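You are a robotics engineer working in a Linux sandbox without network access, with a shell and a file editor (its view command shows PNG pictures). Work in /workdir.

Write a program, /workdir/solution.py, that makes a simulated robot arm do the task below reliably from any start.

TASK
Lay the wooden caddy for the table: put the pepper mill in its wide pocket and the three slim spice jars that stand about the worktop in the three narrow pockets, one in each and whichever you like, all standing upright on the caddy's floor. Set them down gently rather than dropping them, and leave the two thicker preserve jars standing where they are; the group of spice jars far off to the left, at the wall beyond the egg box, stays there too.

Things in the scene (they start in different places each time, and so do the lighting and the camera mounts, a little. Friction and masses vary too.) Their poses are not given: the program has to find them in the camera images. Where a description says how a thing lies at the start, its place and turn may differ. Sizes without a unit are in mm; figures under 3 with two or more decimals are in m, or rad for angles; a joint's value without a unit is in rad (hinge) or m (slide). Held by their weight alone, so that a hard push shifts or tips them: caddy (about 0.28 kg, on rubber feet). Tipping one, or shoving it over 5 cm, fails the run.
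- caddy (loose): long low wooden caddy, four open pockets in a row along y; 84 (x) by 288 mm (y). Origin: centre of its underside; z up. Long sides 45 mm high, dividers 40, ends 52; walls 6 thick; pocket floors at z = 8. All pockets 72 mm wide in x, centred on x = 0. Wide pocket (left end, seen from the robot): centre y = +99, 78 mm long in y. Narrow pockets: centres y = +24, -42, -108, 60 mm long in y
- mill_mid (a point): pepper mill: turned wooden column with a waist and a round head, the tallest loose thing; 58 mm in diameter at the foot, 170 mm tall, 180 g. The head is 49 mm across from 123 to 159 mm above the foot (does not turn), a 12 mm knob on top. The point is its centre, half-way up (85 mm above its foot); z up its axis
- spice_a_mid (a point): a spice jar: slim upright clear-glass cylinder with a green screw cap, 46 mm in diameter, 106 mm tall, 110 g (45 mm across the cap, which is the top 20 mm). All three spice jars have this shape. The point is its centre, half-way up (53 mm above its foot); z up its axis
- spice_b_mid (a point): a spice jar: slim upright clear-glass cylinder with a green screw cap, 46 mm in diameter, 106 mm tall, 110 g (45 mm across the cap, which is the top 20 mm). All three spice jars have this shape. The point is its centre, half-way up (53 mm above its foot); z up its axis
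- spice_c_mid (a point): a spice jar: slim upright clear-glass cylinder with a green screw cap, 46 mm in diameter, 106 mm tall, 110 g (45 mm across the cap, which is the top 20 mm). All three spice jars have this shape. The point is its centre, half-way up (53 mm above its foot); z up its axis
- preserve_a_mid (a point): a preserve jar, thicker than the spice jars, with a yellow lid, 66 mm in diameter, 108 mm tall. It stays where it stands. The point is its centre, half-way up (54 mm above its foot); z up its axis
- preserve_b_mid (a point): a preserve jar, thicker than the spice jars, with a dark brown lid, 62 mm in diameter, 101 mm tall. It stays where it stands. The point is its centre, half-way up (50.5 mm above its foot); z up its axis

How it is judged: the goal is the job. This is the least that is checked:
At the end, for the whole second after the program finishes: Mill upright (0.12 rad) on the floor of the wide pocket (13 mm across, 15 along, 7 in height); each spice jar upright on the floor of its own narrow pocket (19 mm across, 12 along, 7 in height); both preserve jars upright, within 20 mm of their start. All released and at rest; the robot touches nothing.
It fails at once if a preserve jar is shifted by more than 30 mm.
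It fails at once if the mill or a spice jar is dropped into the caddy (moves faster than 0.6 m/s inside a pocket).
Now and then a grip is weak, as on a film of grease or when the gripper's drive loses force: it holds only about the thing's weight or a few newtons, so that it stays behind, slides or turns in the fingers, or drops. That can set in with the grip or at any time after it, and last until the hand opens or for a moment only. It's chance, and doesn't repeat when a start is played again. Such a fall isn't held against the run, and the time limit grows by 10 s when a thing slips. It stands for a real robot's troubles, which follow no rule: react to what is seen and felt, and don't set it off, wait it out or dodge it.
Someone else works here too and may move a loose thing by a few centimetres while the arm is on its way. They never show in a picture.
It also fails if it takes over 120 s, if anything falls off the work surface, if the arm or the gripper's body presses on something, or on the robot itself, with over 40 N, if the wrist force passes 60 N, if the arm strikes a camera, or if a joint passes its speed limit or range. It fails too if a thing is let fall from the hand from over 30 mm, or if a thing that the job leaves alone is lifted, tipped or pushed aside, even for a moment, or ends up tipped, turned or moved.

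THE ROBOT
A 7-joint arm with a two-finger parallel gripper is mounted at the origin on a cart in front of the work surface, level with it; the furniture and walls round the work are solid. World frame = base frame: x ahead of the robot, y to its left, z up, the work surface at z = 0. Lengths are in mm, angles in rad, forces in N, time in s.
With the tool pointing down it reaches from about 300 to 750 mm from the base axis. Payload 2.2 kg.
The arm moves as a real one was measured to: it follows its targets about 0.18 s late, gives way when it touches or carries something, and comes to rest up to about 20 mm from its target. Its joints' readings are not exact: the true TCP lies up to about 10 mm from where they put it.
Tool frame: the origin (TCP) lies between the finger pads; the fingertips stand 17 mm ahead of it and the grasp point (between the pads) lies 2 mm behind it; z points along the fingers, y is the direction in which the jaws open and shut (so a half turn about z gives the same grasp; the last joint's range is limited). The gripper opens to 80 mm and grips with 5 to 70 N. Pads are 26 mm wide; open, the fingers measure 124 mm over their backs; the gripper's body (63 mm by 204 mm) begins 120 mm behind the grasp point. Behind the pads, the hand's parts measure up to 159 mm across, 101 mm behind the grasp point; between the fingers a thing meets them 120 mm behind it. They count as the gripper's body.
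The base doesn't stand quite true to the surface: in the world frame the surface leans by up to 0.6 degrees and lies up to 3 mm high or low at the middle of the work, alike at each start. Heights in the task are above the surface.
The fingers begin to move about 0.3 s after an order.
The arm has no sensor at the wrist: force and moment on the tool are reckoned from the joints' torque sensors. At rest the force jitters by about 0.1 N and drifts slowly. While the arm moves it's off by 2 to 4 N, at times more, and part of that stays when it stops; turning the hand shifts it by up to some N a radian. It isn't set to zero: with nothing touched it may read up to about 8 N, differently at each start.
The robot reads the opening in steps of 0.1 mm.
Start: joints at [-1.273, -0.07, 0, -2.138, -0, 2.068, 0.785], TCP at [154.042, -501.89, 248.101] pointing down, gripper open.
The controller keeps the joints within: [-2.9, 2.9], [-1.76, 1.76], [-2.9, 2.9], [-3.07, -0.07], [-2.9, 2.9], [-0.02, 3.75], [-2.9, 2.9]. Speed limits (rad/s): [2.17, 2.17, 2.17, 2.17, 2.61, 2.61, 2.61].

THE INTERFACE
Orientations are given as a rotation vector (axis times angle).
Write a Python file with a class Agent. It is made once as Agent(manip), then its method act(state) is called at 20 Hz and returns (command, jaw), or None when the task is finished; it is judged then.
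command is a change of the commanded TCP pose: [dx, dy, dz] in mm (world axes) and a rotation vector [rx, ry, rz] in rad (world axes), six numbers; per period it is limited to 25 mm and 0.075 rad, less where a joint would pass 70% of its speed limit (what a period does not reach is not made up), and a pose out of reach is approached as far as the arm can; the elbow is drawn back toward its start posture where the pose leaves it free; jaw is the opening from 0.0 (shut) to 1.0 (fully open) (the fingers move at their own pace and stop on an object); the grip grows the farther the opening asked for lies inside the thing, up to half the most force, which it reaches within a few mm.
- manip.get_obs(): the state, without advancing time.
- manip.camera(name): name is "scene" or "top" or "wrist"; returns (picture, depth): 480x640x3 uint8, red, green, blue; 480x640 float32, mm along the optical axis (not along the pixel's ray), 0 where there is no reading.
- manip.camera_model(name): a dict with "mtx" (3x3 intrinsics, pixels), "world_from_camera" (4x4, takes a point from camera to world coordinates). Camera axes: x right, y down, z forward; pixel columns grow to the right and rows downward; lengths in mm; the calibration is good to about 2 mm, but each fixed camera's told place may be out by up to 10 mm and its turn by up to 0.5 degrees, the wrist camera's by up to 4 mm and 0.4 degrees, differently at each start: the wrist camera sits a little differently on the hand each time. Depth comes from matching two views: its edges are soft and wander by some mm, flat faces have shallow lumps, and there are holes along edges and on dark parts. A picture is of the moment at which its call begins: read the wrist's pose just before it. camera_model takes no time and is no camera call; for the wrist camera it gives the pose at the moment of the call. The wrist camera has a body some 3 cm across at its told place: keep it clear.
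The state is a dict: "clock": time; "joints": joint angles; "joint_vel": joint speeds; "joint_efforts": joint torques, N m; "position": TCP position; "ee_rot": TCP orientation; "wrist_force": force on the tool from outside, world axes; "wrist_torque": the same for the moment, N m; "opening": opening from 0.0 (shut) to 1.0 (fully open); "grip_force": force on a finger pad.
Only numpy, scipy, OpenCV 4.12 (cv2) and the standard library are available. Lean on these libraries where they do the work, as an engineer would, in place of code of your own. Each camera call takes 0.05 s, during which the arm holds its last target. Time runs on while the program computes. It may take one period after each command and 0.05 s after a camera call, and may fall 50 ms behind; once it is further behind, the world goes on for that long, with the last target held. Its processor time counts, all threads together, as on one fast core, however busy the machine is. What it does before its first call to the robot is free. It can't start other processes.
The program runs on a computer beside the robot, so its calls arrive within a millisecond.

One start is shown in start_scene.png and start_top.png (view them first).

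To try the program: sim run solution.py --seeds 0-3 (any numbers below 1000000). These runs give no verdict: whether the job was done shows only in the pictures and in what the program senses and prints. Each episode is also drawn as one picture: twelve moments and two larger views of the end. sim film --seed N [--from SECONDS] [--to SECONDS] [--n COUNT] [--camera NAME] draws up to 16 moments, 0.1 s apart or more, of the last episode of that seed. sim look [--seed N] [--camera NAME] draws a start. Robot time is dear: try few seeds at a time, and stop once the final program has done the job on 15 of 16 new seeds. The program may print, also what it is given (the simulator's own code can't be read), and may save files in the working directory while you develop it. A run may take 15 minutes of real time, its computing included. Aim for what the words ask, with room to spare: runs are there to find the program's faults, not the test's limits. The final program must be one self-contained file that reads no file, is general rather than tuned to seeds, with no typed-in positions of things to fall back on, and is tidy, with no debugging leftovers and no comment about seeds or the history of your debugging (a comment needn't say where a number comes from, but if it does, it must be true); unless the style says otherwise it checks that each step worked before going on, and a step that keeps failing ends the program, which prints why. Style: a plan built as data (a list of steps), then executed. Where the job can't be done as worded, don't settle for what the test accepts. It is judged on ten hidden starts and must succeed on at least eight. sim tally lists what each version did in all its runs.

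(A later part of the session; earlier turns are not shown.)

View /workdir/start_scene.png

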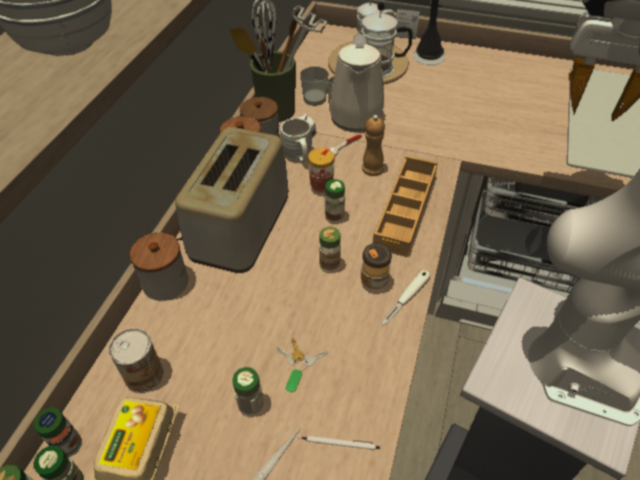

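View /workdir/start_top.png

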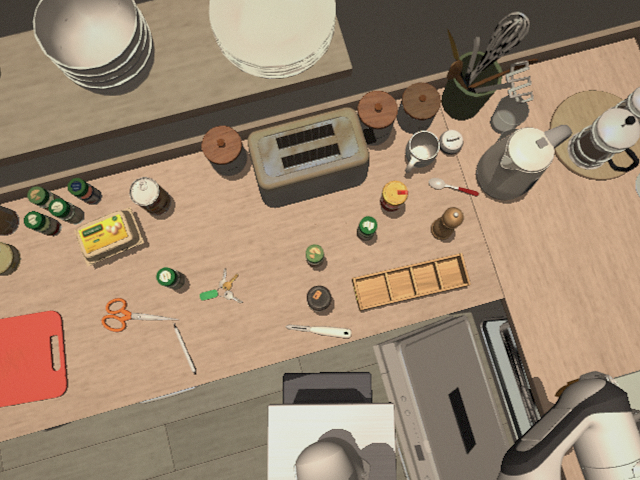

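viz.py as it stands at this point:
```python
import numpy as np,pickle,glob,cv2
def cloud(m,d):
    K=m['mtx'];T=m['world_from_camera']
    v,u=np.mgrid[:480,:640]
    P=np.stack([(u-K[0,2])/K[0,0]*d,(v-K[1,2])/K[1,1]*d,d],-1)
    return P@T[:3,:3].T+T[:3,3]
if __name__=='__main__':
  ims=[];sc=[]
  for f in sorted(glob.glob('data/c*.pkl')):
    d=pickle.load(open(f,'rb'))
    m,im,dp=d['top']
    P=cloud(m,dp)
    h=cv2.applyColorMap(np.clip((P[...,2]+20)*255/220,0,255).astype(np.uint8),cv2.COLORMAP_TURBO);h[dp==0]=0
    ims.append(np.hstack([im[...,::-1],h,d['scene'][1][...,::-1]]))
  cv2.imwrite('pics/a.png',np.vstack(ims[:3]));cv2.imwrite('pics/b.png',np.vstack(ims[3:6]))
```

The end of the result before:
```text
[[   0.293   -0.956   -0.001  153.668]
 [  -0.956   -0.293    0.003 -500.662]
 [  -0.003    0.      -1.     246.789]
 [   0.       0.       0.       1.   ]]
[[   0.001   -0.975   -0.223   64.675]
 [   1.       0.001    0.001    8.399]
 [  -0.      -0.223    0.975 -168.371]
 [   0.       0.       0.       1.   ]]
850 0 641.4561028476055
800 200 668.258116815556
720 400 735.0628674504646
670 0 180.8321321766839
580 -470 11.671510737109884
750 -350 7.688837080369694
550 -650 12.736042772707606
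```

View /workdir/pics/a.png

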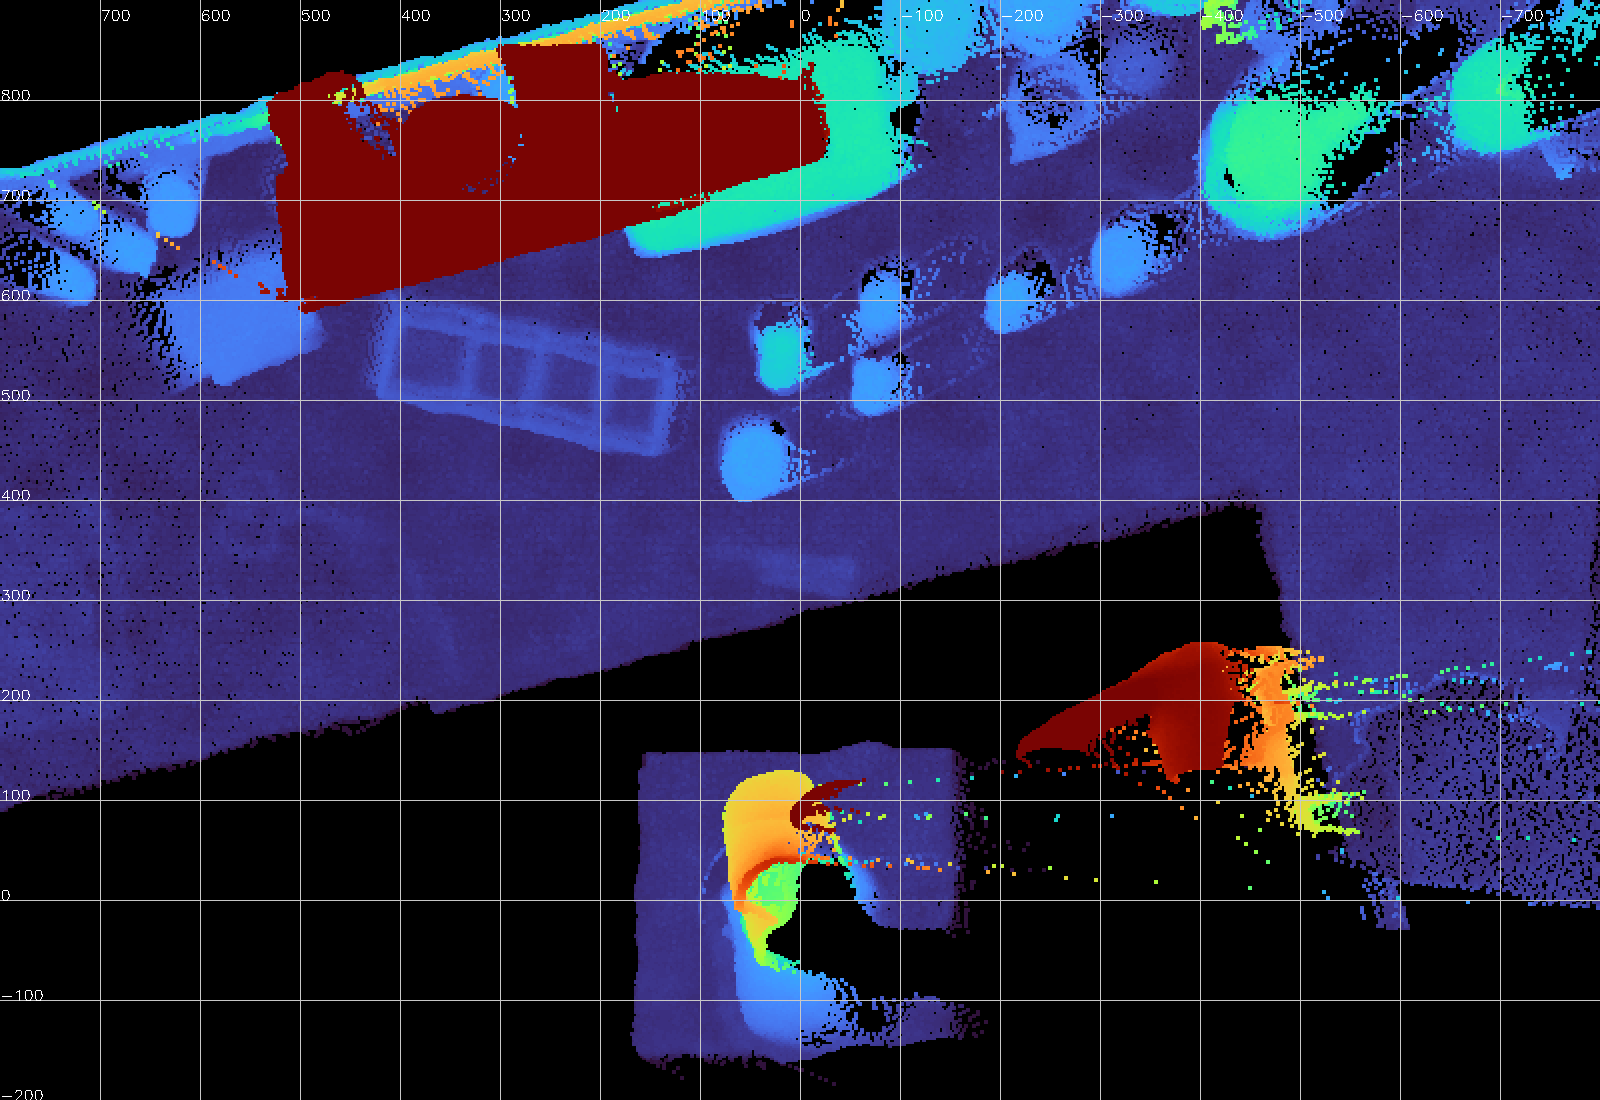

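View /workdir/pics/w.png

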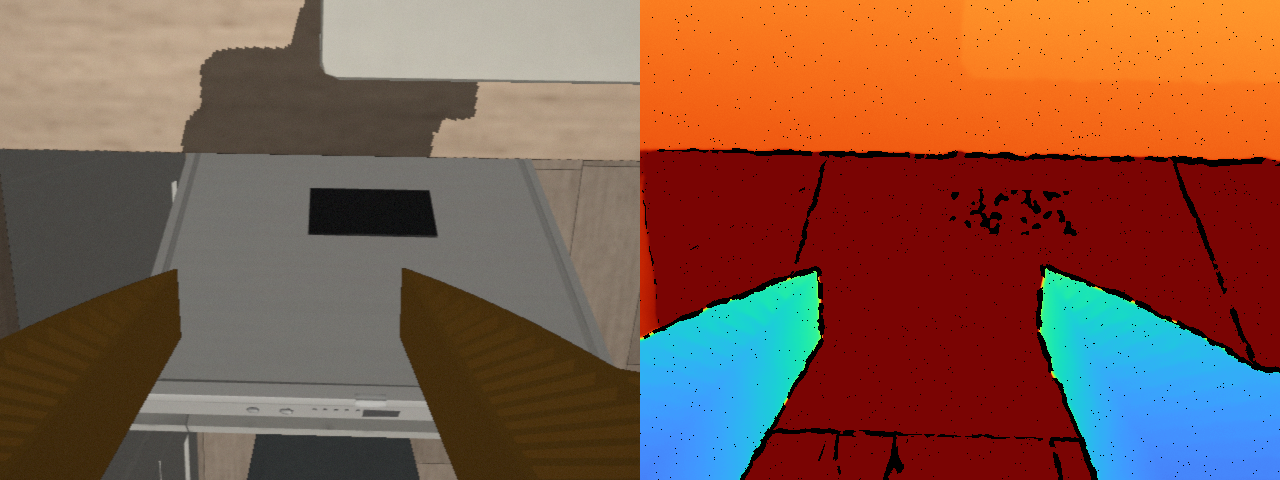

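```bash
cd /workdir; cat > t1.py <<'E'
import numpy as np,pickle,glob,cv2,time
from viz import cloud
from scipy.spatial.transform import Rotation as R
from scipy import ndimage as ni
np.set_printoptions(precision=2,suppress=True,linewidth=160)
DH=[(0,333,0),(0,0,-90),(0,316,90),(82.5,0,90),(-82.5,384,-90),(0,0,90),(88,0,90)]
def fk(q):
    T=np.eye(4);o=[]
    for (a,d,al),t in zip(DH,q):
        al=np.radians(al);ca,sa,c,s=np.cos(al),np.sin(al),np.cos(t),np.sin(t)
        T=T@np.array([[c,-s,0,a],[s*ca,c*ca,-sa,-sa*d],[s*sa,c*sa,ca,ca*d],[0,0,0,1]]);o.append(T)
    return o
fs=sorted(glob.glob('data/c*.pkl'))
d=pickle.load(open(fs[0],'rb'))
st=d['st'];T=np.eye(4);T[:3,:3]=R.from_rotvec(st['ee_rot']).as_matrix();T[:3,3]=st['position']
print(np.linalg.inv(fk(st['joints'])[-1])@T)
for f in fs:
    d=pickle.load(open(f,'rb'))
    st=d['st'];T=np.eye(4);T[:3,:3]=R.from_rotvec(st['ee_rot']).as_matrix();T[:3,3]=st['position']
    m,im,dp=d['wrist'];P=(cloud(m,dp)-T[:3,3])@T[:3,:3]
    ok=(dp>0)&(dp<230)&(cv2.erode((dp>0).astype(np.uint8),np.ones((5,5)))>0)
    Q=P[ok]
    if f==fs[0]:
      for z in range(-100,30,10):
        for s in (1,-1):
          q=Q[(abs(Q[:,2]-z)<2)&(Q[:,1]*s>0)]
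          if len(q)>5:print(z,s,np.percentile(q[:,0],[1,99]),np.percentile(q[:,1],[1,99]))
    for c in ['top','scene']:
        m,im,dp=d[c];P=cloud(m,dp)[dp>0]
        q=P[(abs(P[:,2])<30)&(P[:,0]>350)&(P[:,0]<700)&(abs(P[:,1])<500)]
        for t in (12,6,4,4):
            A=np.c_[q[:,0]-500,q[:,1],np.ones(len(q))];co=np.linalg.lstsq(A,q[:,2],rcond=None)[0];r=q[:,2]-A@co;q=q[abs(r)<t]
        s=P[(P[:,2]>450)&(P[:,0]>500)&(P[:,1]>0)&(P[:,1]<500)]
        u=s[:,0]*np.cos(.29)+s[:,1]*np.sin(.29)
        print(c,co*[57,57,1],r.std().round(2),'shelf',np.percentile(s[:,2],[1,5,30]),np.percentile(u,[.3,1,3]), np.percentile(s[u<np.percentile(u,1)+10,2],[2,20,80]))
E
python3 t1.py
```

```text
[[  0.71   0.71  -0.    -0.  ]
 [ -0.71   0.71  -0.    -0.  ]
 [  0.     0.     1.   295.3 ]
 [  0.     0.     0.     1.  ]]
-90 1 [ 4.49 11.1 ] [40.88 63.38]
-90 -1 [ 3.51 10.9 ] [-43.21 -37.82]
-80 1 [-2.96 10.97] [40.55 67.87]
-80 -1 [-3.29 10.55] [-48.57 -37.85]
-70 1 [-10.26  11.07] [40.74 74.22]
-70 -1 [-10.83  10.51] [-54.42 -38.09]
-60 1 [-12.81  10.73] [40.65 72.41]
-60 -1 [-13.28  10.28] [-60.2 -38.1]
-50 1 [-12.23  11.06] [40.7  71.26]
-50 -1 [-12.97  10.38] [-65.6 -38.4]
-40 1 [-13.11  10.66] [40.41 65.97]
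-40 -1 [-13.43  10.16] [-64.28 -38.25]
-30 1 [-11.78  10.58] [40.64 62.8 ]
-30 -1 [-13.6  10.1] [-60.33 -38.39]
-20 1 [-13.09  10.68] [40.68 60.1 ]
-20 -1 [-13.5   10.19] [-56.49 -38.46]
-10 1 [-12.43  10.23] [40.67 54.63]
-10 -1 [-14.5   10.34] [-51.68 -38.66]
0 1 [-10.6    9.91] [40.56 49.22]
0 -1 [-12.9    9.85] [-47.25 -38.56]
10 1 [-21.32   9.06] [40.92 46.16]
10 -1 [-13.9    9.16] [-39.85 -38.98]
top [-0.32 -0.22  2.58] 2.13 shelf [591.03 612.31 615.77] [707.01 709.38 712.47] [587.18 608.5  643.  ]
scene [-0.71  0.06 -2.49] 1.99 shelf [571.19 593.27 611.74] [696.92 697.69 699.44] [588.25 597.19 611.83]
top [-0.29 -0.08  2.11] 2.13 shelf [594.25 615.19 618.86] [708.5  710.04 713.34] [590.7  610.12 632.15]
scene [ -0.3    0.1  -11.06] 1.98 shelf [555.77 585.18 604.11] [702.67 703.66 704.8 ] [579.12 588.5  603.7 ]
top [ -0.41   0.05 -15.19] 2.12 shelf [579.43 600.54 604.54] [701.07 702.73 706.07] [575.82 595.55 616.37]
scene [-0.25 -0.07 -6.43] 1.99 shelf [574.51 590.29 606.93] [707.29 708.26 710.71] [582.57 591.08 605.66]
top [-0.7  -0.69  1.19] 2.12 shelf [587.06 609.3  613.25] [701.93 704.32 707.83] [586.19 605.14 622.92]
scene [-0.23 -0.56  2.92] 1.96 shelf [572.06 595.51 612.77] [705.14 706.41 709.82] [590.18 597.65 612.24]
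top [-0.53 -0.18 -6.88] 2.12 shelf [580.45 601.52 605.01] [693.61 696.37 701.21] [577.25 596.23 618.73]
scene [-0.66 -0.32  1.84] 1.97 shelf [585.29 598.91 614.11] [702.96 704.69 707.8 ] [591.06 599.04 613.79]
top [-0.57 -0.34 -5.08] 2.14 shelf [584.95 604.06 607.61] [699.71 702.27 706.67] [579.66 600.73 631.64]
scene [-0.42 -0.53  5.85] 1.96 shelf [580.92 598.36 614.51] [708.65 709.87 712.42] [591.31 599.37 614.17]
```

```bash
cd /workdir; cat > per0.py <<'E'
import numpy as np, cv2
from scipy import ndimage as ni
from scipy.spatial.transform import Rotation as R
def cloud(m,d):
    K=m['mtx'];T=m['world_from_camera']
    v,u=np.mgrid[:480,:640]
    P=np.stack([(u-K[0,2])/K[0,0]*d,(v-K[1,2])/K[1,1]*d,d],-1)
    return P@T[:3,:3].T+T[:3,3]
def caddy_h(x,y):
    h=np.zeros(x.shape);ins=(abs(x)<=42)&(abs(y)<=144);h[ins]=8
    for c in (57,-9,-75): h[ins&(abs(y-c)<=3)]=40
    h[ins&(abs(x)>=36)]=45;h[ins&(abs(y)>=138)]=52
    return h
def survey(m,im,dp):
    P=cloud(m,dp);ok=dp>0
    q=P[ok&(abs(P[...,2])<30)&(P[...,0]>350)&(P[...,0]<700)&(abs(P[...,1])<500)]
    for t in (12,6,4,4):
        A=np.c_[q[:,:2],np.ones(len(q))];co=np.linalg.lstsq(A,q[:,2],rcond=None)[0];q=q[abs(q[:,2]-A@co)<t]
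    P[...,2]-=P[...,:2]@co[:2]+co[2];h=np.where(ok,P[...,2],-999)
    hsv=cv2.cvtColor(im,cv2.COLOR_RGB2HSV);green=(hsv[...,0]>35)&(hsv[...,0]<90)&(hsv[...,1]>70)
    out=[]
    for lo,hi,k in((90,125,'jar'),(140,400,'mill')):
        L,n=ni.label((h>lo)&(h<hi))
        for i,s in enumerate(ni.find_objects(L)):
            w=L[s]==i+1
            if w.sum()<40: continue
            p=P[s][w];c,r=cv2.minEnclosingCircle(p[:,:2].astype(np.float32))
            if r<45 and np.hypot(*c)<850: out.append((k,np.array(c),r,np.percentile(p[:,2],90),green[s][w].mean()))
    p=P[ok&(h>-15)&(h<300)];i=((p[:,0]-250)/3).astype(int);j=((p[:,1]+600)/3).astype(int);w=(i>=0)&(i<170)&(j>=0)&(j<400)
    S=np.zeros((170,400),np.float32);N=S.copy();np.add.at(S,(i[w],j[w]),np.minimum(p[w,2],60));np.add.at(N,(i[w],j[w]),1)
    H=cv2.GaussianBlur(S,(0,0),.8)/(cv2.GaussianBlur(N,(0,0),.8)+1e-3)
    best=(-1,)
    for a in np.radians(np.arange(-45,46,2)):
        X,Y=np.mgrid[-165:166:1,-165:166:1];x=X*np.cos(a)+Y*np.sin(a);y=-X*np.sin(a)+Y*np.cos(a)
        t=cv2.GaussianBlur(caddy_h(x,y).astype(np.float32),(0,0),4)[::3,::3];M=((abs(x)<56)&(abs(y)<158))[::3,::3].astype(np.float32)
        r=cv2.matchTemplate(np.pad(H,55),t,cv2.TM_CCOEFF_NORMED,mask=M);r[~np.isfinite(r)]=0;r[r>1]=0
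        k=np.unravel_index(r.argmax(),r.shape)
        if r[k]>best[0]:best=(r[k],250+3*k[0]+1.5,-600+3*k[1]+1.5,a)
    return out,best
E
cat > t2.py <<'E'
from per0 import *
import glob,pickle,time
np.set_printoptions(precision=1,suppress=True,linewidth=160)
for f in sorted(glob.glob('data/c*.pkl')):
    d=pickle.load(open(f,'rb'));t=time.process_time();o,b=survey(*d['top']);print(f,np.round(b,2),time.process_time()-t)
    for x in o: print('  ',x[0],x[1],np.round(x[2:],2))
E
python3 t2.py
```

```text
data/c0_351700.pkl [  0.8 533.5 277.5  -0.2] 0.955948235
   jar [690.  458.6] [ 41.9 106.2   0. ]
   jar [ 646.5 -321.5] [ 27.6 103.1   0. ]
   jar [ 606.8 -208.8] [ 22.  109.3   0.6]
   jar [600.3 -81. ] [ 21.6 106.9   0.6]
   jar [521.  -70.3] [ 19.5 105.1   0.4]
   jar [442.6  45.2] [ 30.1 110.4   0. ]
   mill [551.   18.3] [ 21.1 160.2   0. ]
   mill [ 247.3 -478.8] [ 28.7 393.8   0. ]
data/c1_336475.pkl [  0.8 476.5 244.5  -0.2] 0.9195556219999999
   jar [689.4 462.1] [ 39.1 109.2   0. ]
   jar [ 604.8 -173. ] [ 22.9 108.1   0.6]
   jar [599.6 -82.5] [ 23.7 108.5   0.5]
   jar [ 594.5 -368.5] [ 18.2 121.2   0. ]
   jar [576.4  41.3] [ 27.8 103.2   0. ]
   jar [ 479.8 -127.3] [ 19.6 107.8   0.5]
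   jar [457.1   8.2] [ 32.6 110.8   0. ]
   jar [ 23.3 -52.9] [ 23. 117.   0.]
   mill [ 593.6 -373. ] [ 21.2 161.8   0. ]
data/c2_346480.pkl [   0.8  467.5 -199.5    0.2] 0.914154345
   jar [ 833.3 -135.5] [ 31.8 123.2   0. ]
   jar [675.2 475.8] [ 39.2 111.2   0. ]
   jar [ 657.1 -166. ] [ 20.4 120.7   0. ]
   jar [634.5 -67.6] [ 23.5 108.3   0.7]
   jar [ 585.2 -350.8] [ 22.6 109.    0.6]
   jar [570.6  -7.3] [ 29.8 104.8   0. ]
   jar [532.8 424.7] [ 23.7 111.2   0.6]
   jar [419.8  31.5] [ 28.1 110.4   0. ]
   jar [  7.  -38.8] [ 32.8 118.5   0. ]
   mill [ 659.7 -170.1] [ 21.9 164.1   0. ]
data/c3_351221.pkl [   0.8  467.5 -307.5    0.1] 0.8809403259999997
   jar [ 832.7 -150.4] [ 35.4 122.8   0. ]
   jar [681.5 454.7] [ 39.4 110.6   0. ]
   jar [ 620.8 -179.1] [ 23.8 103.8   0.5]
   jar [ 616.5 -347.7] [ 23.  107.5   0.6]
   jar [533.1 -31.5] [ 23.  109.4   0.6]
   jar [527.8 330.7] [ 32.8 111.8   0. ]
   jar [418.7  25.1] [ 28.1 101.8   0. ]
   mill [603.2 -70.3] [ 22.4 162.8   0. ]
data/c4_349457.pkl [  0.8 467.5 199.5  -0.2] 0.9109859419999999
   jar [834.7 -89.5] [ 11.  123.4   0. ]
   jar [737.6  71. ] [ 21.8 124.5   0. ]
   jar [675.3 460.5] [ 40.4 108.4   0. ]
   jar [ 655.  -131.3] [ 30.5 110.3   0. ]
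   jar [ 618.9 -236.2] [ 27.6 101.7   0. ]
   jar [603.9 -36.6] [ 21.7 108.7   0.6]
   jar [ 567.5 -160.3] [ 23.1 106.6   0.5]
   jar [ 543.6 -297.1] [ 20.8 121.5   0. ]
   jar [478.8 -14.4] [ 20.3 106.8   0.5]
   jar [ 19.1 -43.1] [ 24.2 119.4   0. ]
   mill [ 547.  -301.1] [ 23.8 162.1   0. ]
data/c5_325335.pkl [   0.8  449.5 -220.5   -0.1] 1.0287477259999998
   jar [ 835.1 -145.4] [ 37.2 122.5   0. ]
   jar [682.  457.3] [ 37.8 109.7   0. ]
   jar [ 670.3 -211.9] [ 34.9 109.6   0. ]
   jar [ 630.3 -303.1] [ 27.4 101.2   0. ]
   jar [595.4 299.7] [ 23.6 109.7   0.6]
   jar [ 585.3 -135.3] [ 22.6 120.5   0. ]
   jar [546.1  68. ] [ 20.7 108.2   0.5]
   jar [479.5  28.3] [ 22.1 108.3   0.5]
   mill [ 586.6 -140.6] [ 21.4 159.6   0. ]
```

```bash
cd /workdir; cat per0.py > exp1.py; cat >> exp1.py <<'E'
import pickle
def down(psi): return R.from_euler('z',psi)*R.from_euler('x',np.pi)
class Agent:
    def __init__(s,m): s.m=m;s.g=s.run();s.jaw=1.;s.log=[];s.pics=[];s.p=None
    def act(s,st):
        s.st=st
        if s.p is None: s.p=st['position'].copy();s.r=R.from_rotvec(st['ee_rot'])
        s.log.append((st,s.p.copy(),s.r.as_rotvec(),s.jaw))
        c=next(s.g,None)
        if c is None:
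            pickle.dump((s.log,s.pics),open('/workdir/data/exp1.pkl','wb'));return None
        s.p=s.p+c[:3];s.r=R.from_rotvec(c[3:])*s.r
        return c,s.jaw
    def move(s,p,psi,T):
        d=np.r_[np.array(p)-s.p,(down(psi)*s.r.inv()).as_rotvec()];n=int(T*20);t=np.arange(n+1)/n
        for k in np.diff(t**3*(10-15*t+6*t*t)): yield d*k
    def wait(s,T):
        for _ in range(int(T*20)): yield np.zeros(6)
    def fix(s,p,psi,T=1.5):
        for _ in range(int(T*20)):
            yield np.r_[.1*(np.array(p)-s.st['position']),.1*(down(psi)*R.from_rotvec(s.st['ee_rot']).inv()).as_rotvec()]
    def pic(s,tag):
        st=s.m.get_obs();m=s.m.camera_model('wrist');im,dp=s.m.camera('wrist');s.pics.append((tag,st,m,im,dp));return m,im,dp
    def run(s):
        m=s.m.camera_model('top');o,b=survey(m,*s.m.camera('top'))
        jar=min([x[1] for x in o if x[0]=='jar' and x[4]>.2],key=lambda p:p[0]);mill=[x[1] for x in o if x[0]=='mill' and x[3]<200][0]
        a=b[3];psi=a+np.pi/2;ey=np.array([-np.sin(a),np.cos(a)]);c=np.array(b[1:3])
        yield from s.move([400,-300,260],0,1.5)
        yield from s.move([*c,230],psi,1.5);yield from s.wait(1);s.pic('caddy')
        for name,xy,top,gz,py in(('jar',jar,106,80,-108),('mill',mill,170,140,99)):
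            ps=0 if name=='jar' else -.3
            yield from s.move([*s.p[:2],260],psi,.8)
            yield from s.move([*xy,260],ps,2);yield from s.wait(1);s.pic(name+' high')
            yield from s.move([*xy,top+45],ps,1);yield from s.wait(1);yield from s.fix([*xy,top+45],ps);m,im,dp=s.pic(name+' low')
            P=cloud(m,dp);w=(dp>0)&(np.hypot(*(P[...,:2]-xy).T).T<38)&(P[...,2]>top-35)&(P[...,2]<top+15)
            xy=np.array(cv2.minEnclosingCircle(P[w][:,:2].astype(np.float32))[0]);print(name,xy,np.percentile(P[w][:,2],90))
            yield from s.fix([*xy,top+45],ps);s.pic(name+' low2')
            yield from s.move(s.p-[0,0,top+45-gz],ps,1.2);yield from s.wait(.5);s.pic(name+' around');yield from s.fix([*xy,gz],ps,1)
            s.jaw=0.;yield from s.wait(1.5);s.pic(name+' held')
            yield from s.move(s.p+[0,0,135],ps,1.2);yield from s.wait(.5);s.pic(name+' lifted')
            t=c+ey*py
            yield from s.move([*t,gz+135],psi,2);yield from s.move([*t,gz+70],psi,1);yield from s.wait(.5);yield from s.fix([*t,gz+70],psi);s.pic(name+' over')
            f0=s.st['wrist_force'][2]
            for i in range(100):
                yield np.array([0,0,-1.2,0,0,0])
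                if s.st['wrist_force'][2]-f0>7:break
            yield from s.wait(.5);s.pic(name+' down')
            s.jaw=1.;yield from s.wait(1.2);s.pic(name+' free')
        yield from s.move([*s.p[:2],260],psi,1);yield from s.wait(.5);s.pic('end')
E
sim run exp1.py --seeds 3; ls pics
```

```text
seed 3: ran (54.5 s, 0.6 s of it while the program computed)
  peaks (forces smoothed over 0.04 s; joint_speed as a share of its limit): {'wrist_N': 9.28, 'joint_speed': 0.7}; upsets: ['caddy was moved 25 mm at 1.6 s']
  printed:
    jar [533.1005249  -22.48212433] 111.9063588157717
    mill [609.8336792  -65.64479828] 165.22802996821414
seed 3 drawn, picture: /workdir/pics/film_7_3.png
1 run
a.png
b.png
film_7_3.png
w.png
```

```bash
cd /workdir; cat > t3.py <<'E'
import pickle,numpy as np,cv2
from per0 import *
log,pics=pickle.load(open('data/exp1.pkl','rb'))
ims=[]
for tag,st,m,im,dp in pics:
    P=cloud(m,dp);h=cv2.applyColorMap(np.clip((P[...,2]+20)*255/260,0,255).astype(np.uint8),cv2.COLORMAP_TURBO);h[dp==0]=0
    x=np.hstack([im[...,::-1],h]).copy();cv2.putText(x,tag,(10,30),0,1,(0,0,255),2);ims.append(cv2.resize(x,None,fx=.75,fy=.75))
for n,k in(('a',0),('b',10)):
    cv2.imwrite('pics/%s.png'%n,np.vstack([np.hstack(ims[i:i+2]) for i in range(k,k+10,2)]))
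try:
  import matplotlib;print('mpl')
except Exception as e: print(e)
E
python3 t3.py
```

View /workdir/pics/film_7_3.png

View /workdir/pics/a.png

View /workdir/pics/b.png

```text
No module named 'matplotlib'
```

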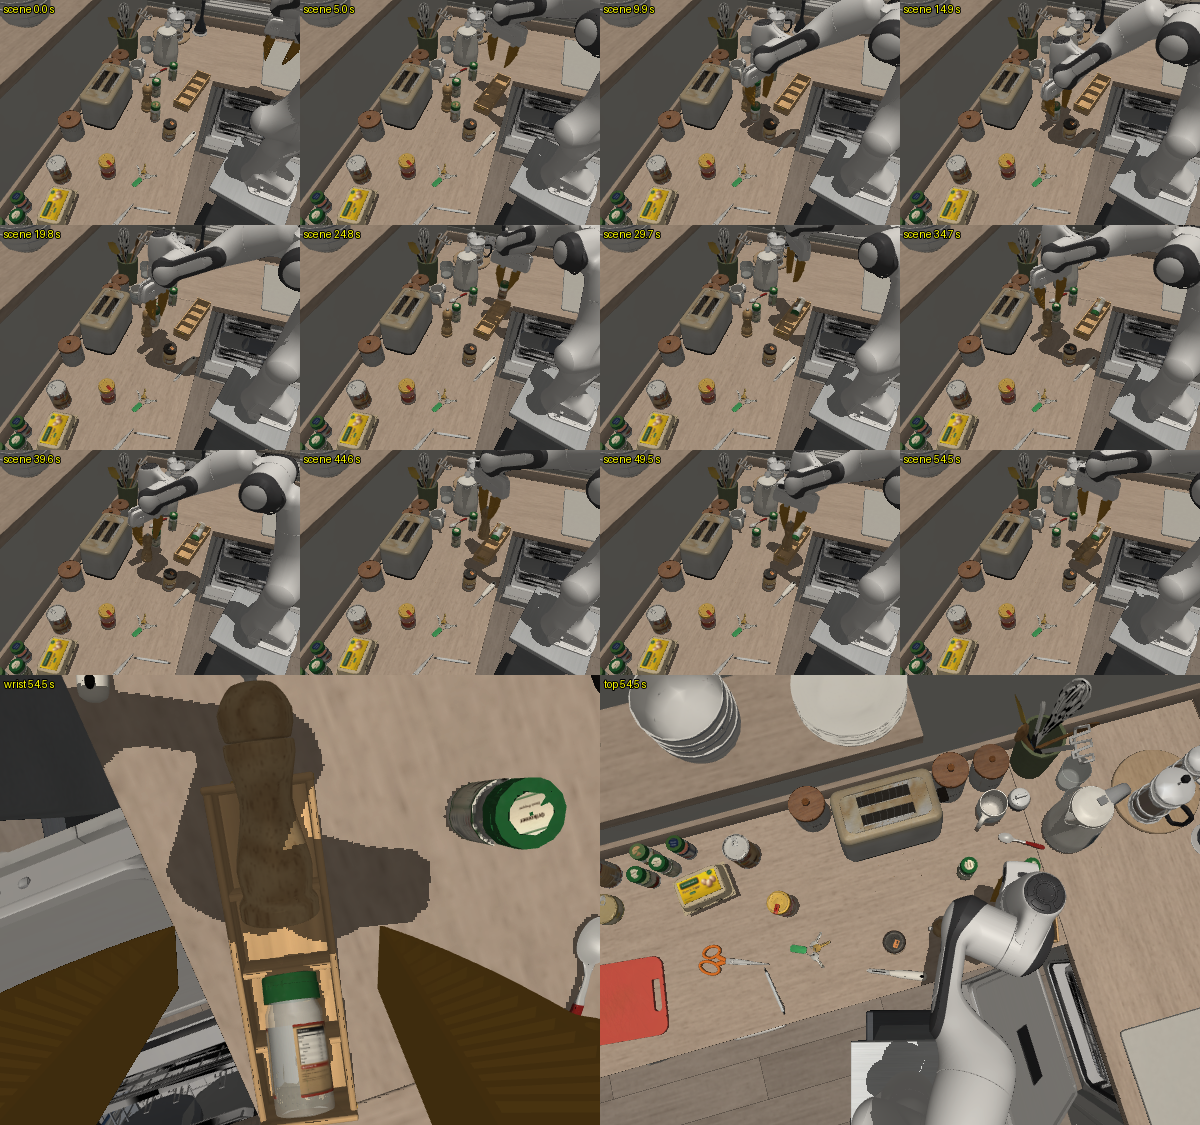

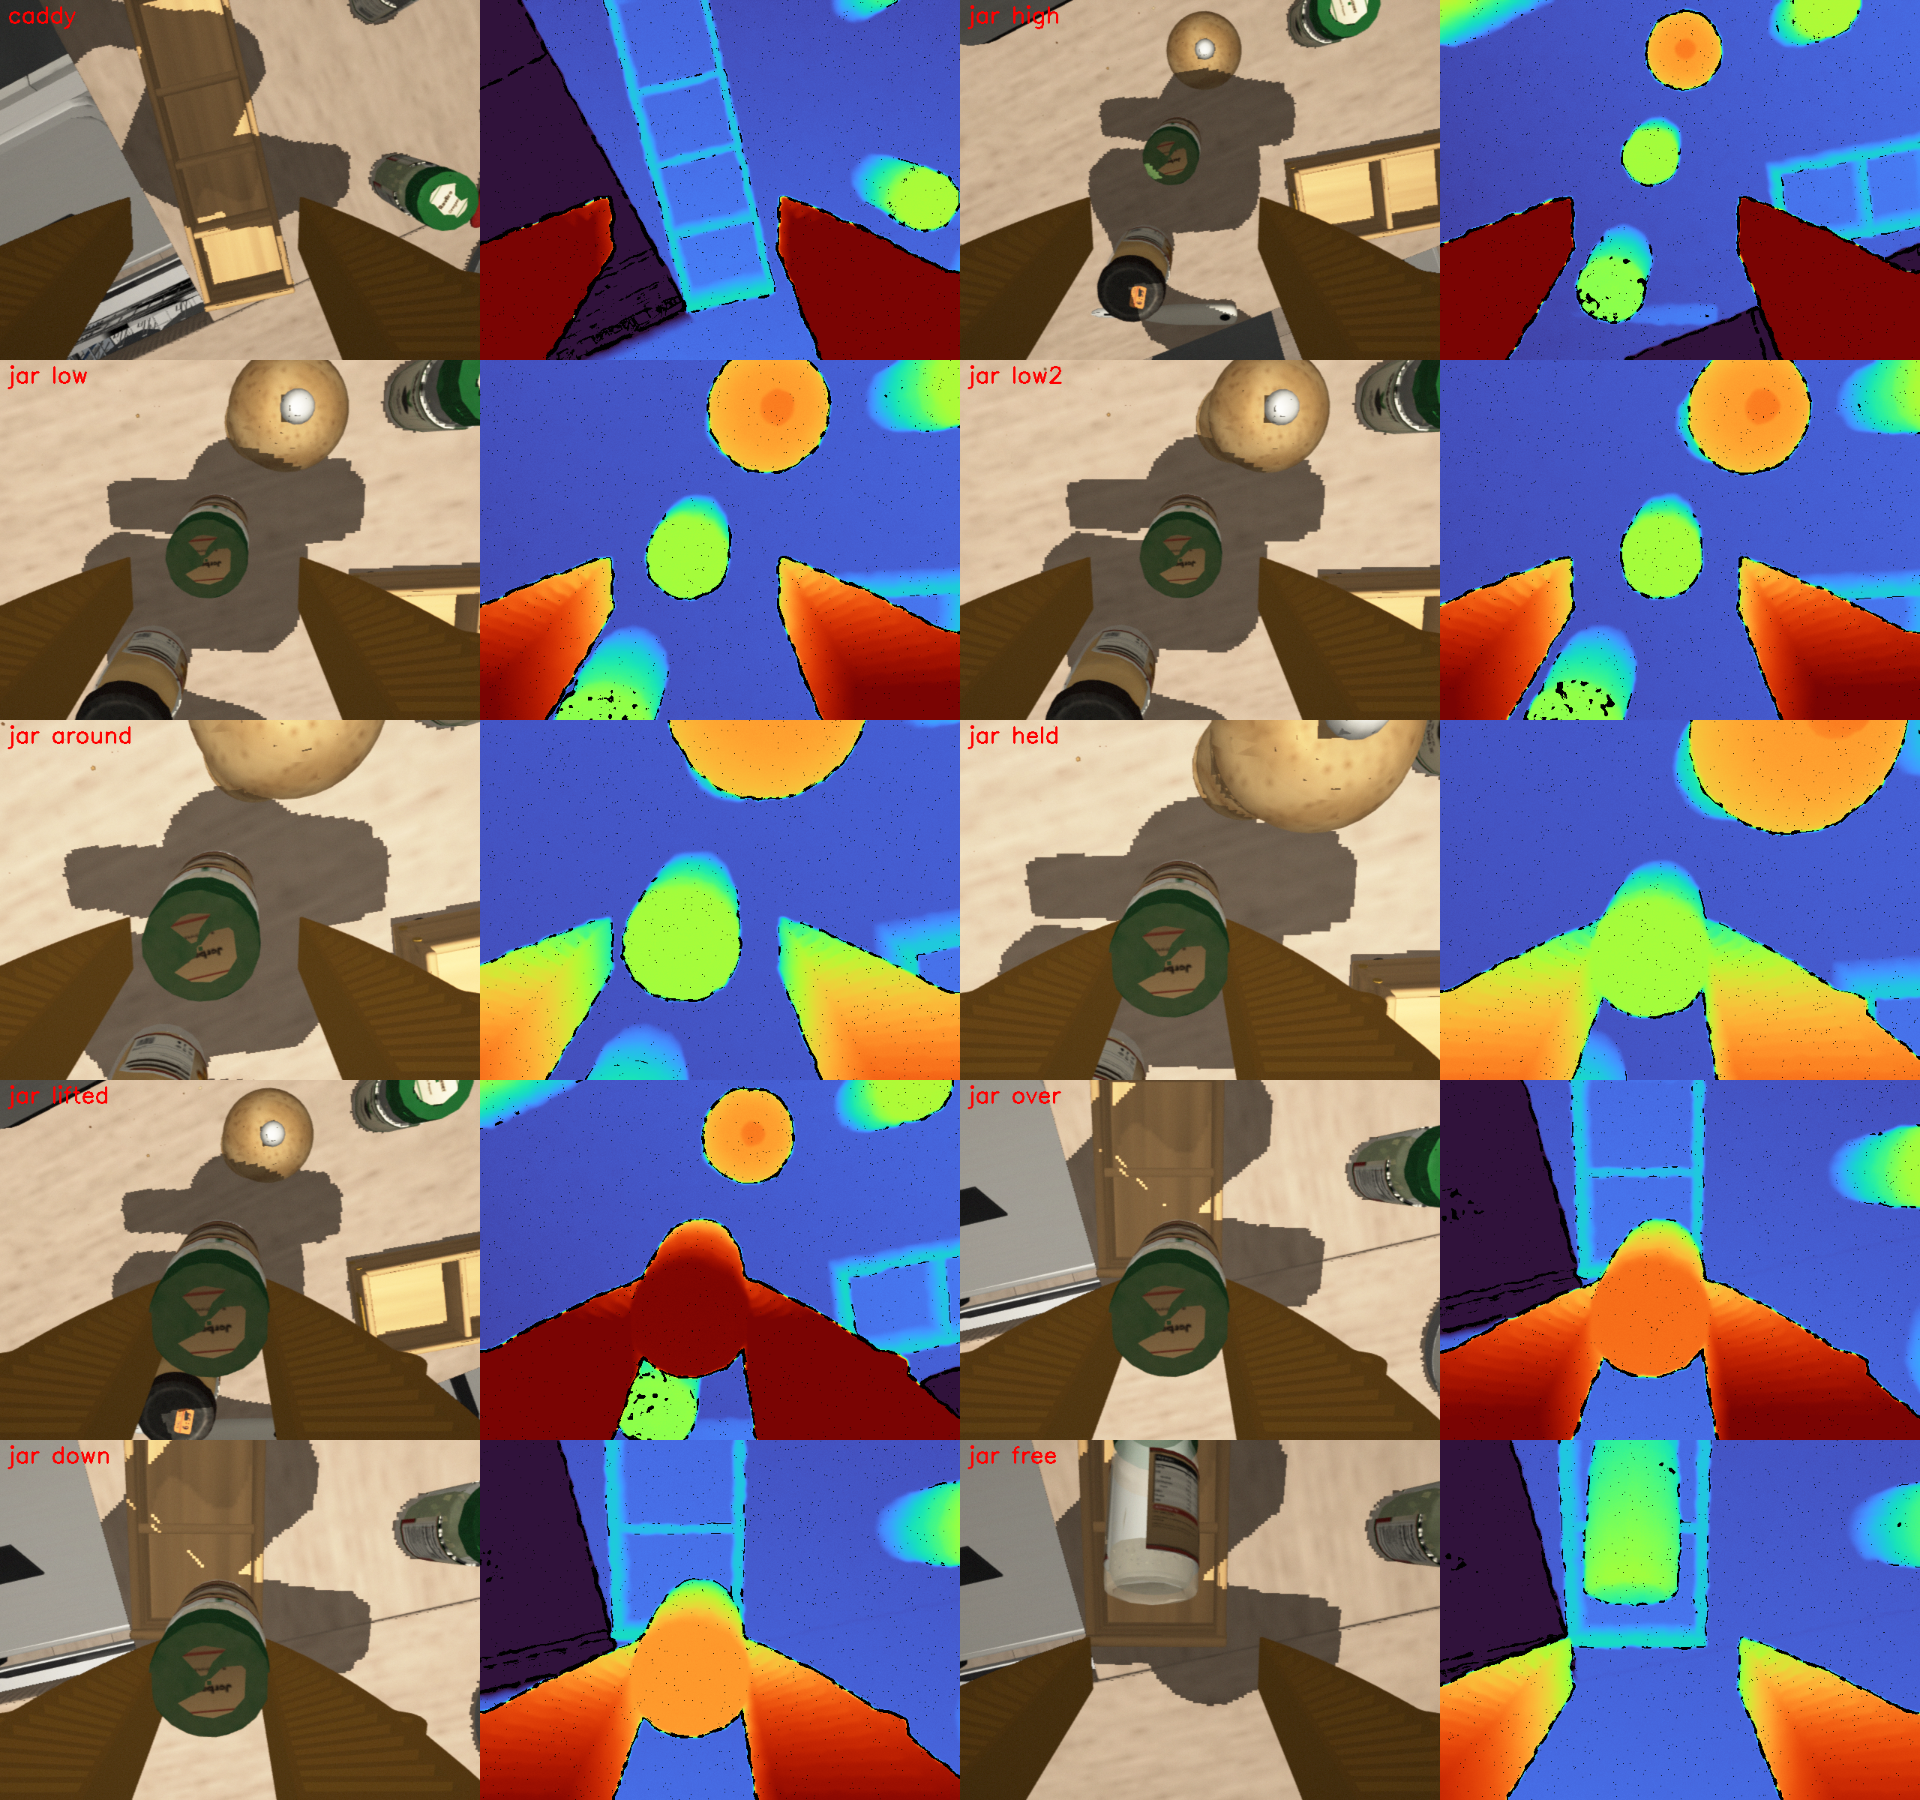

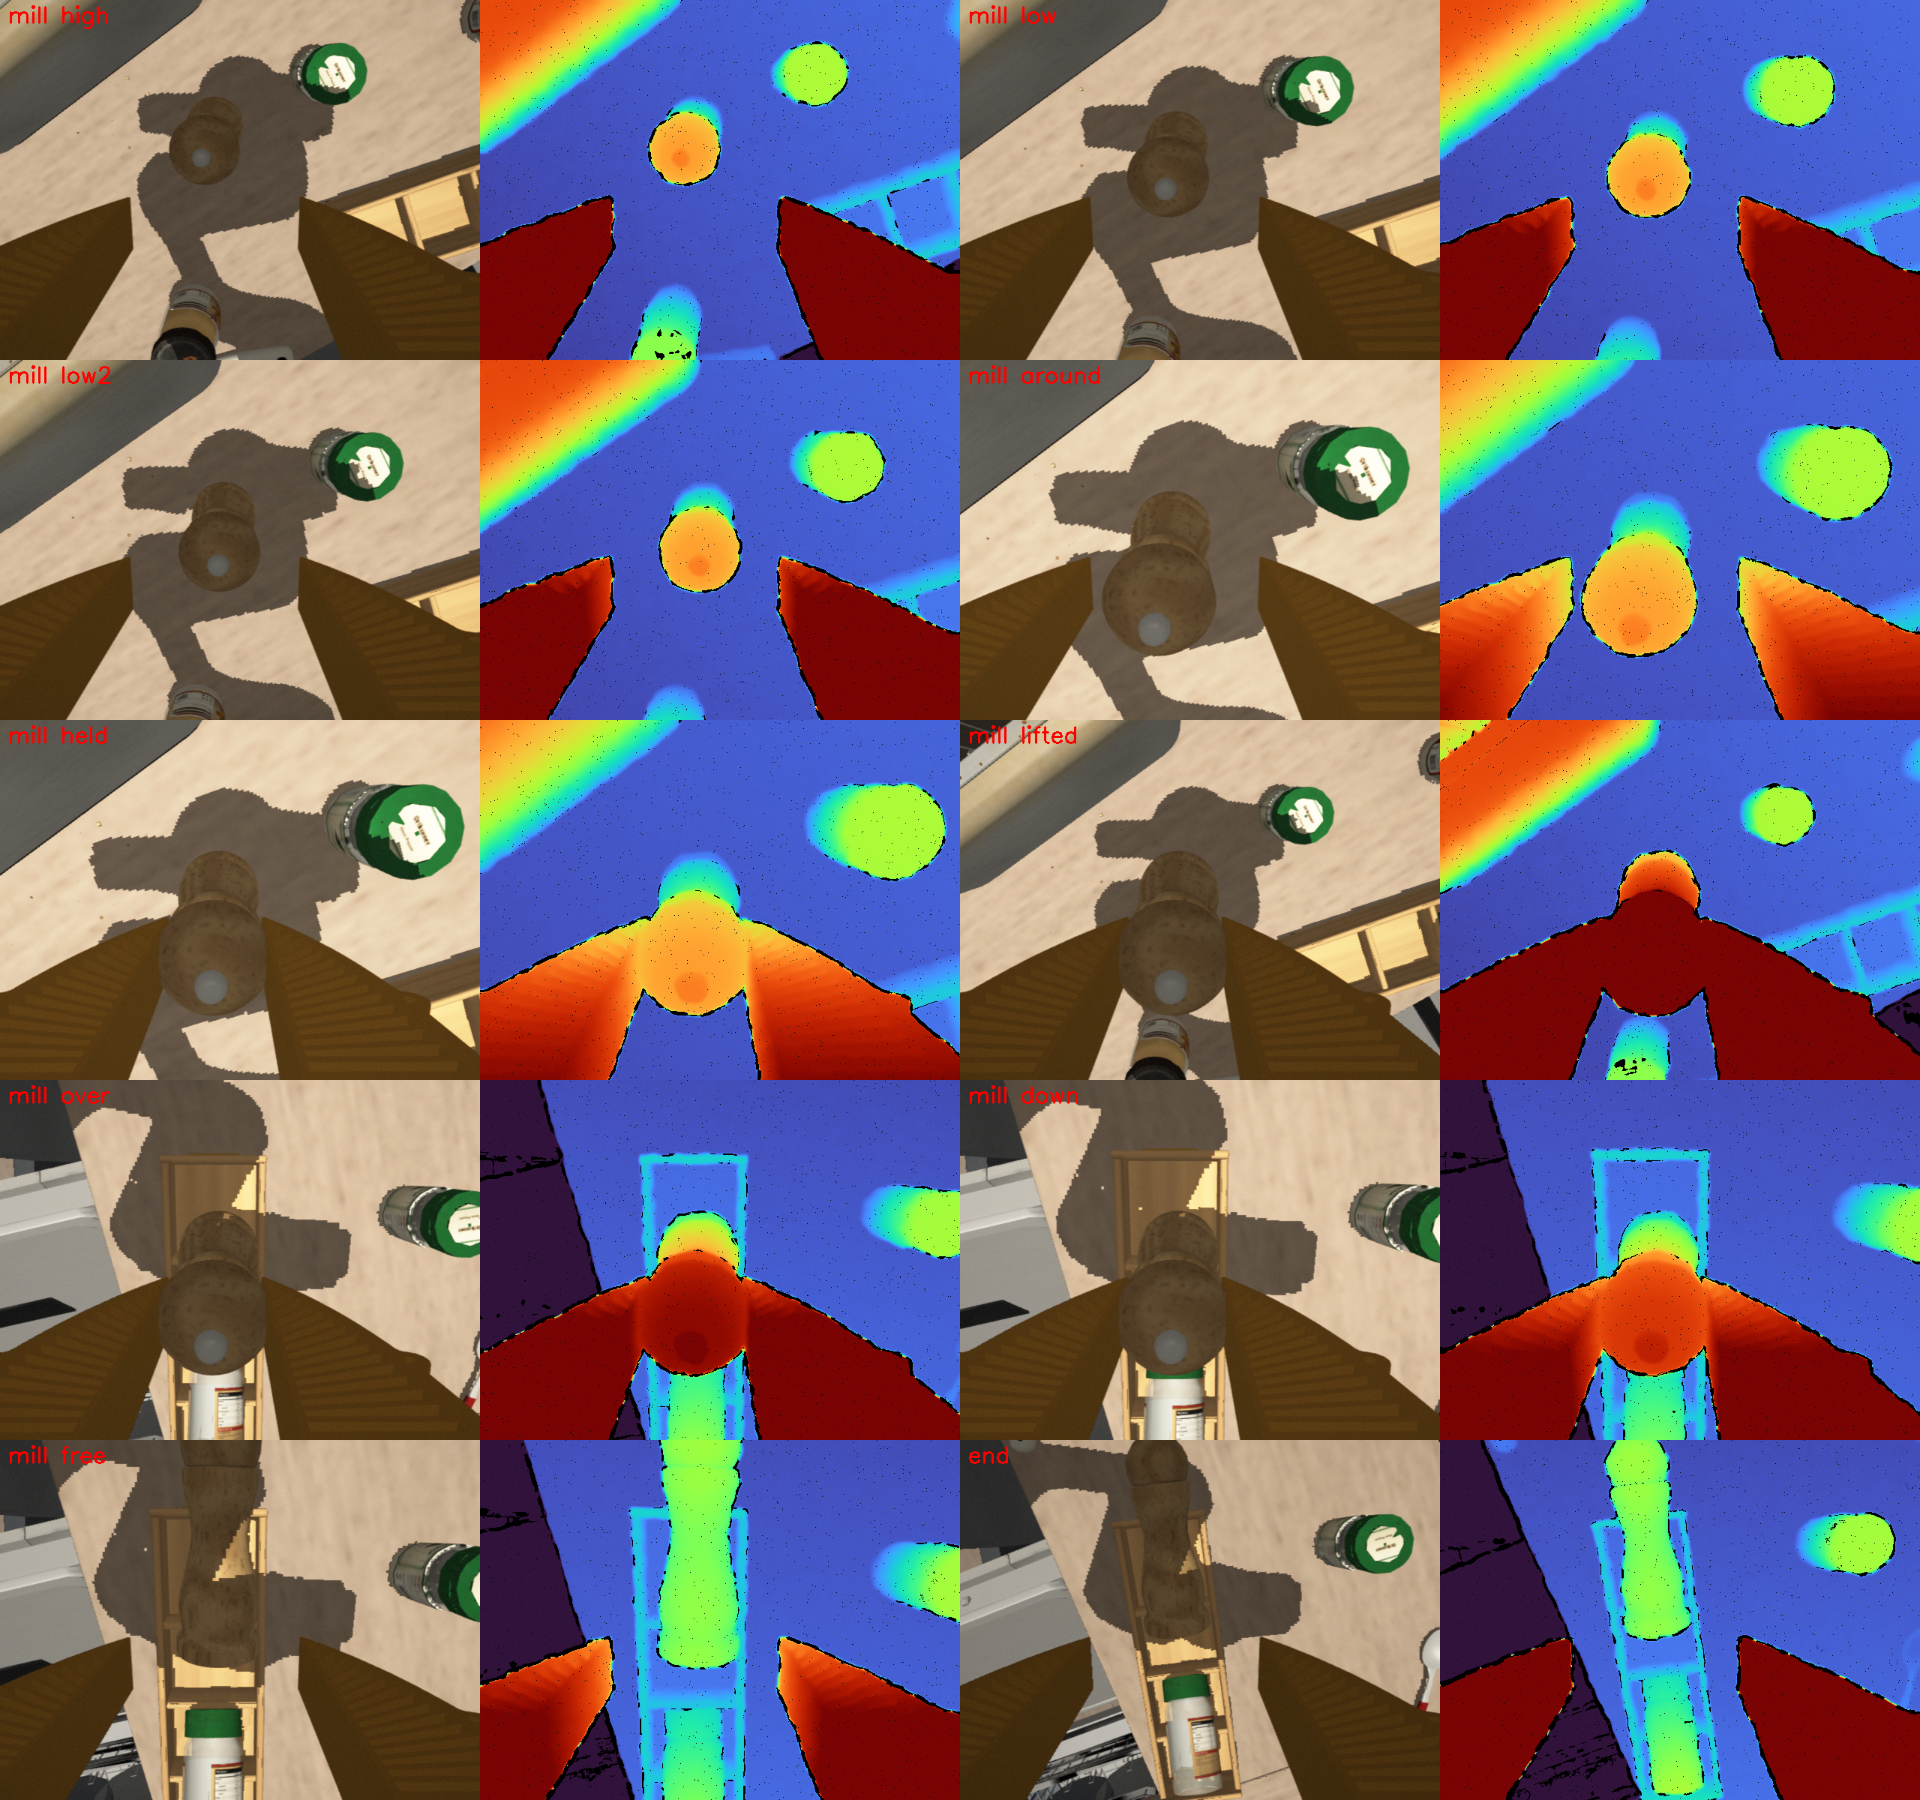

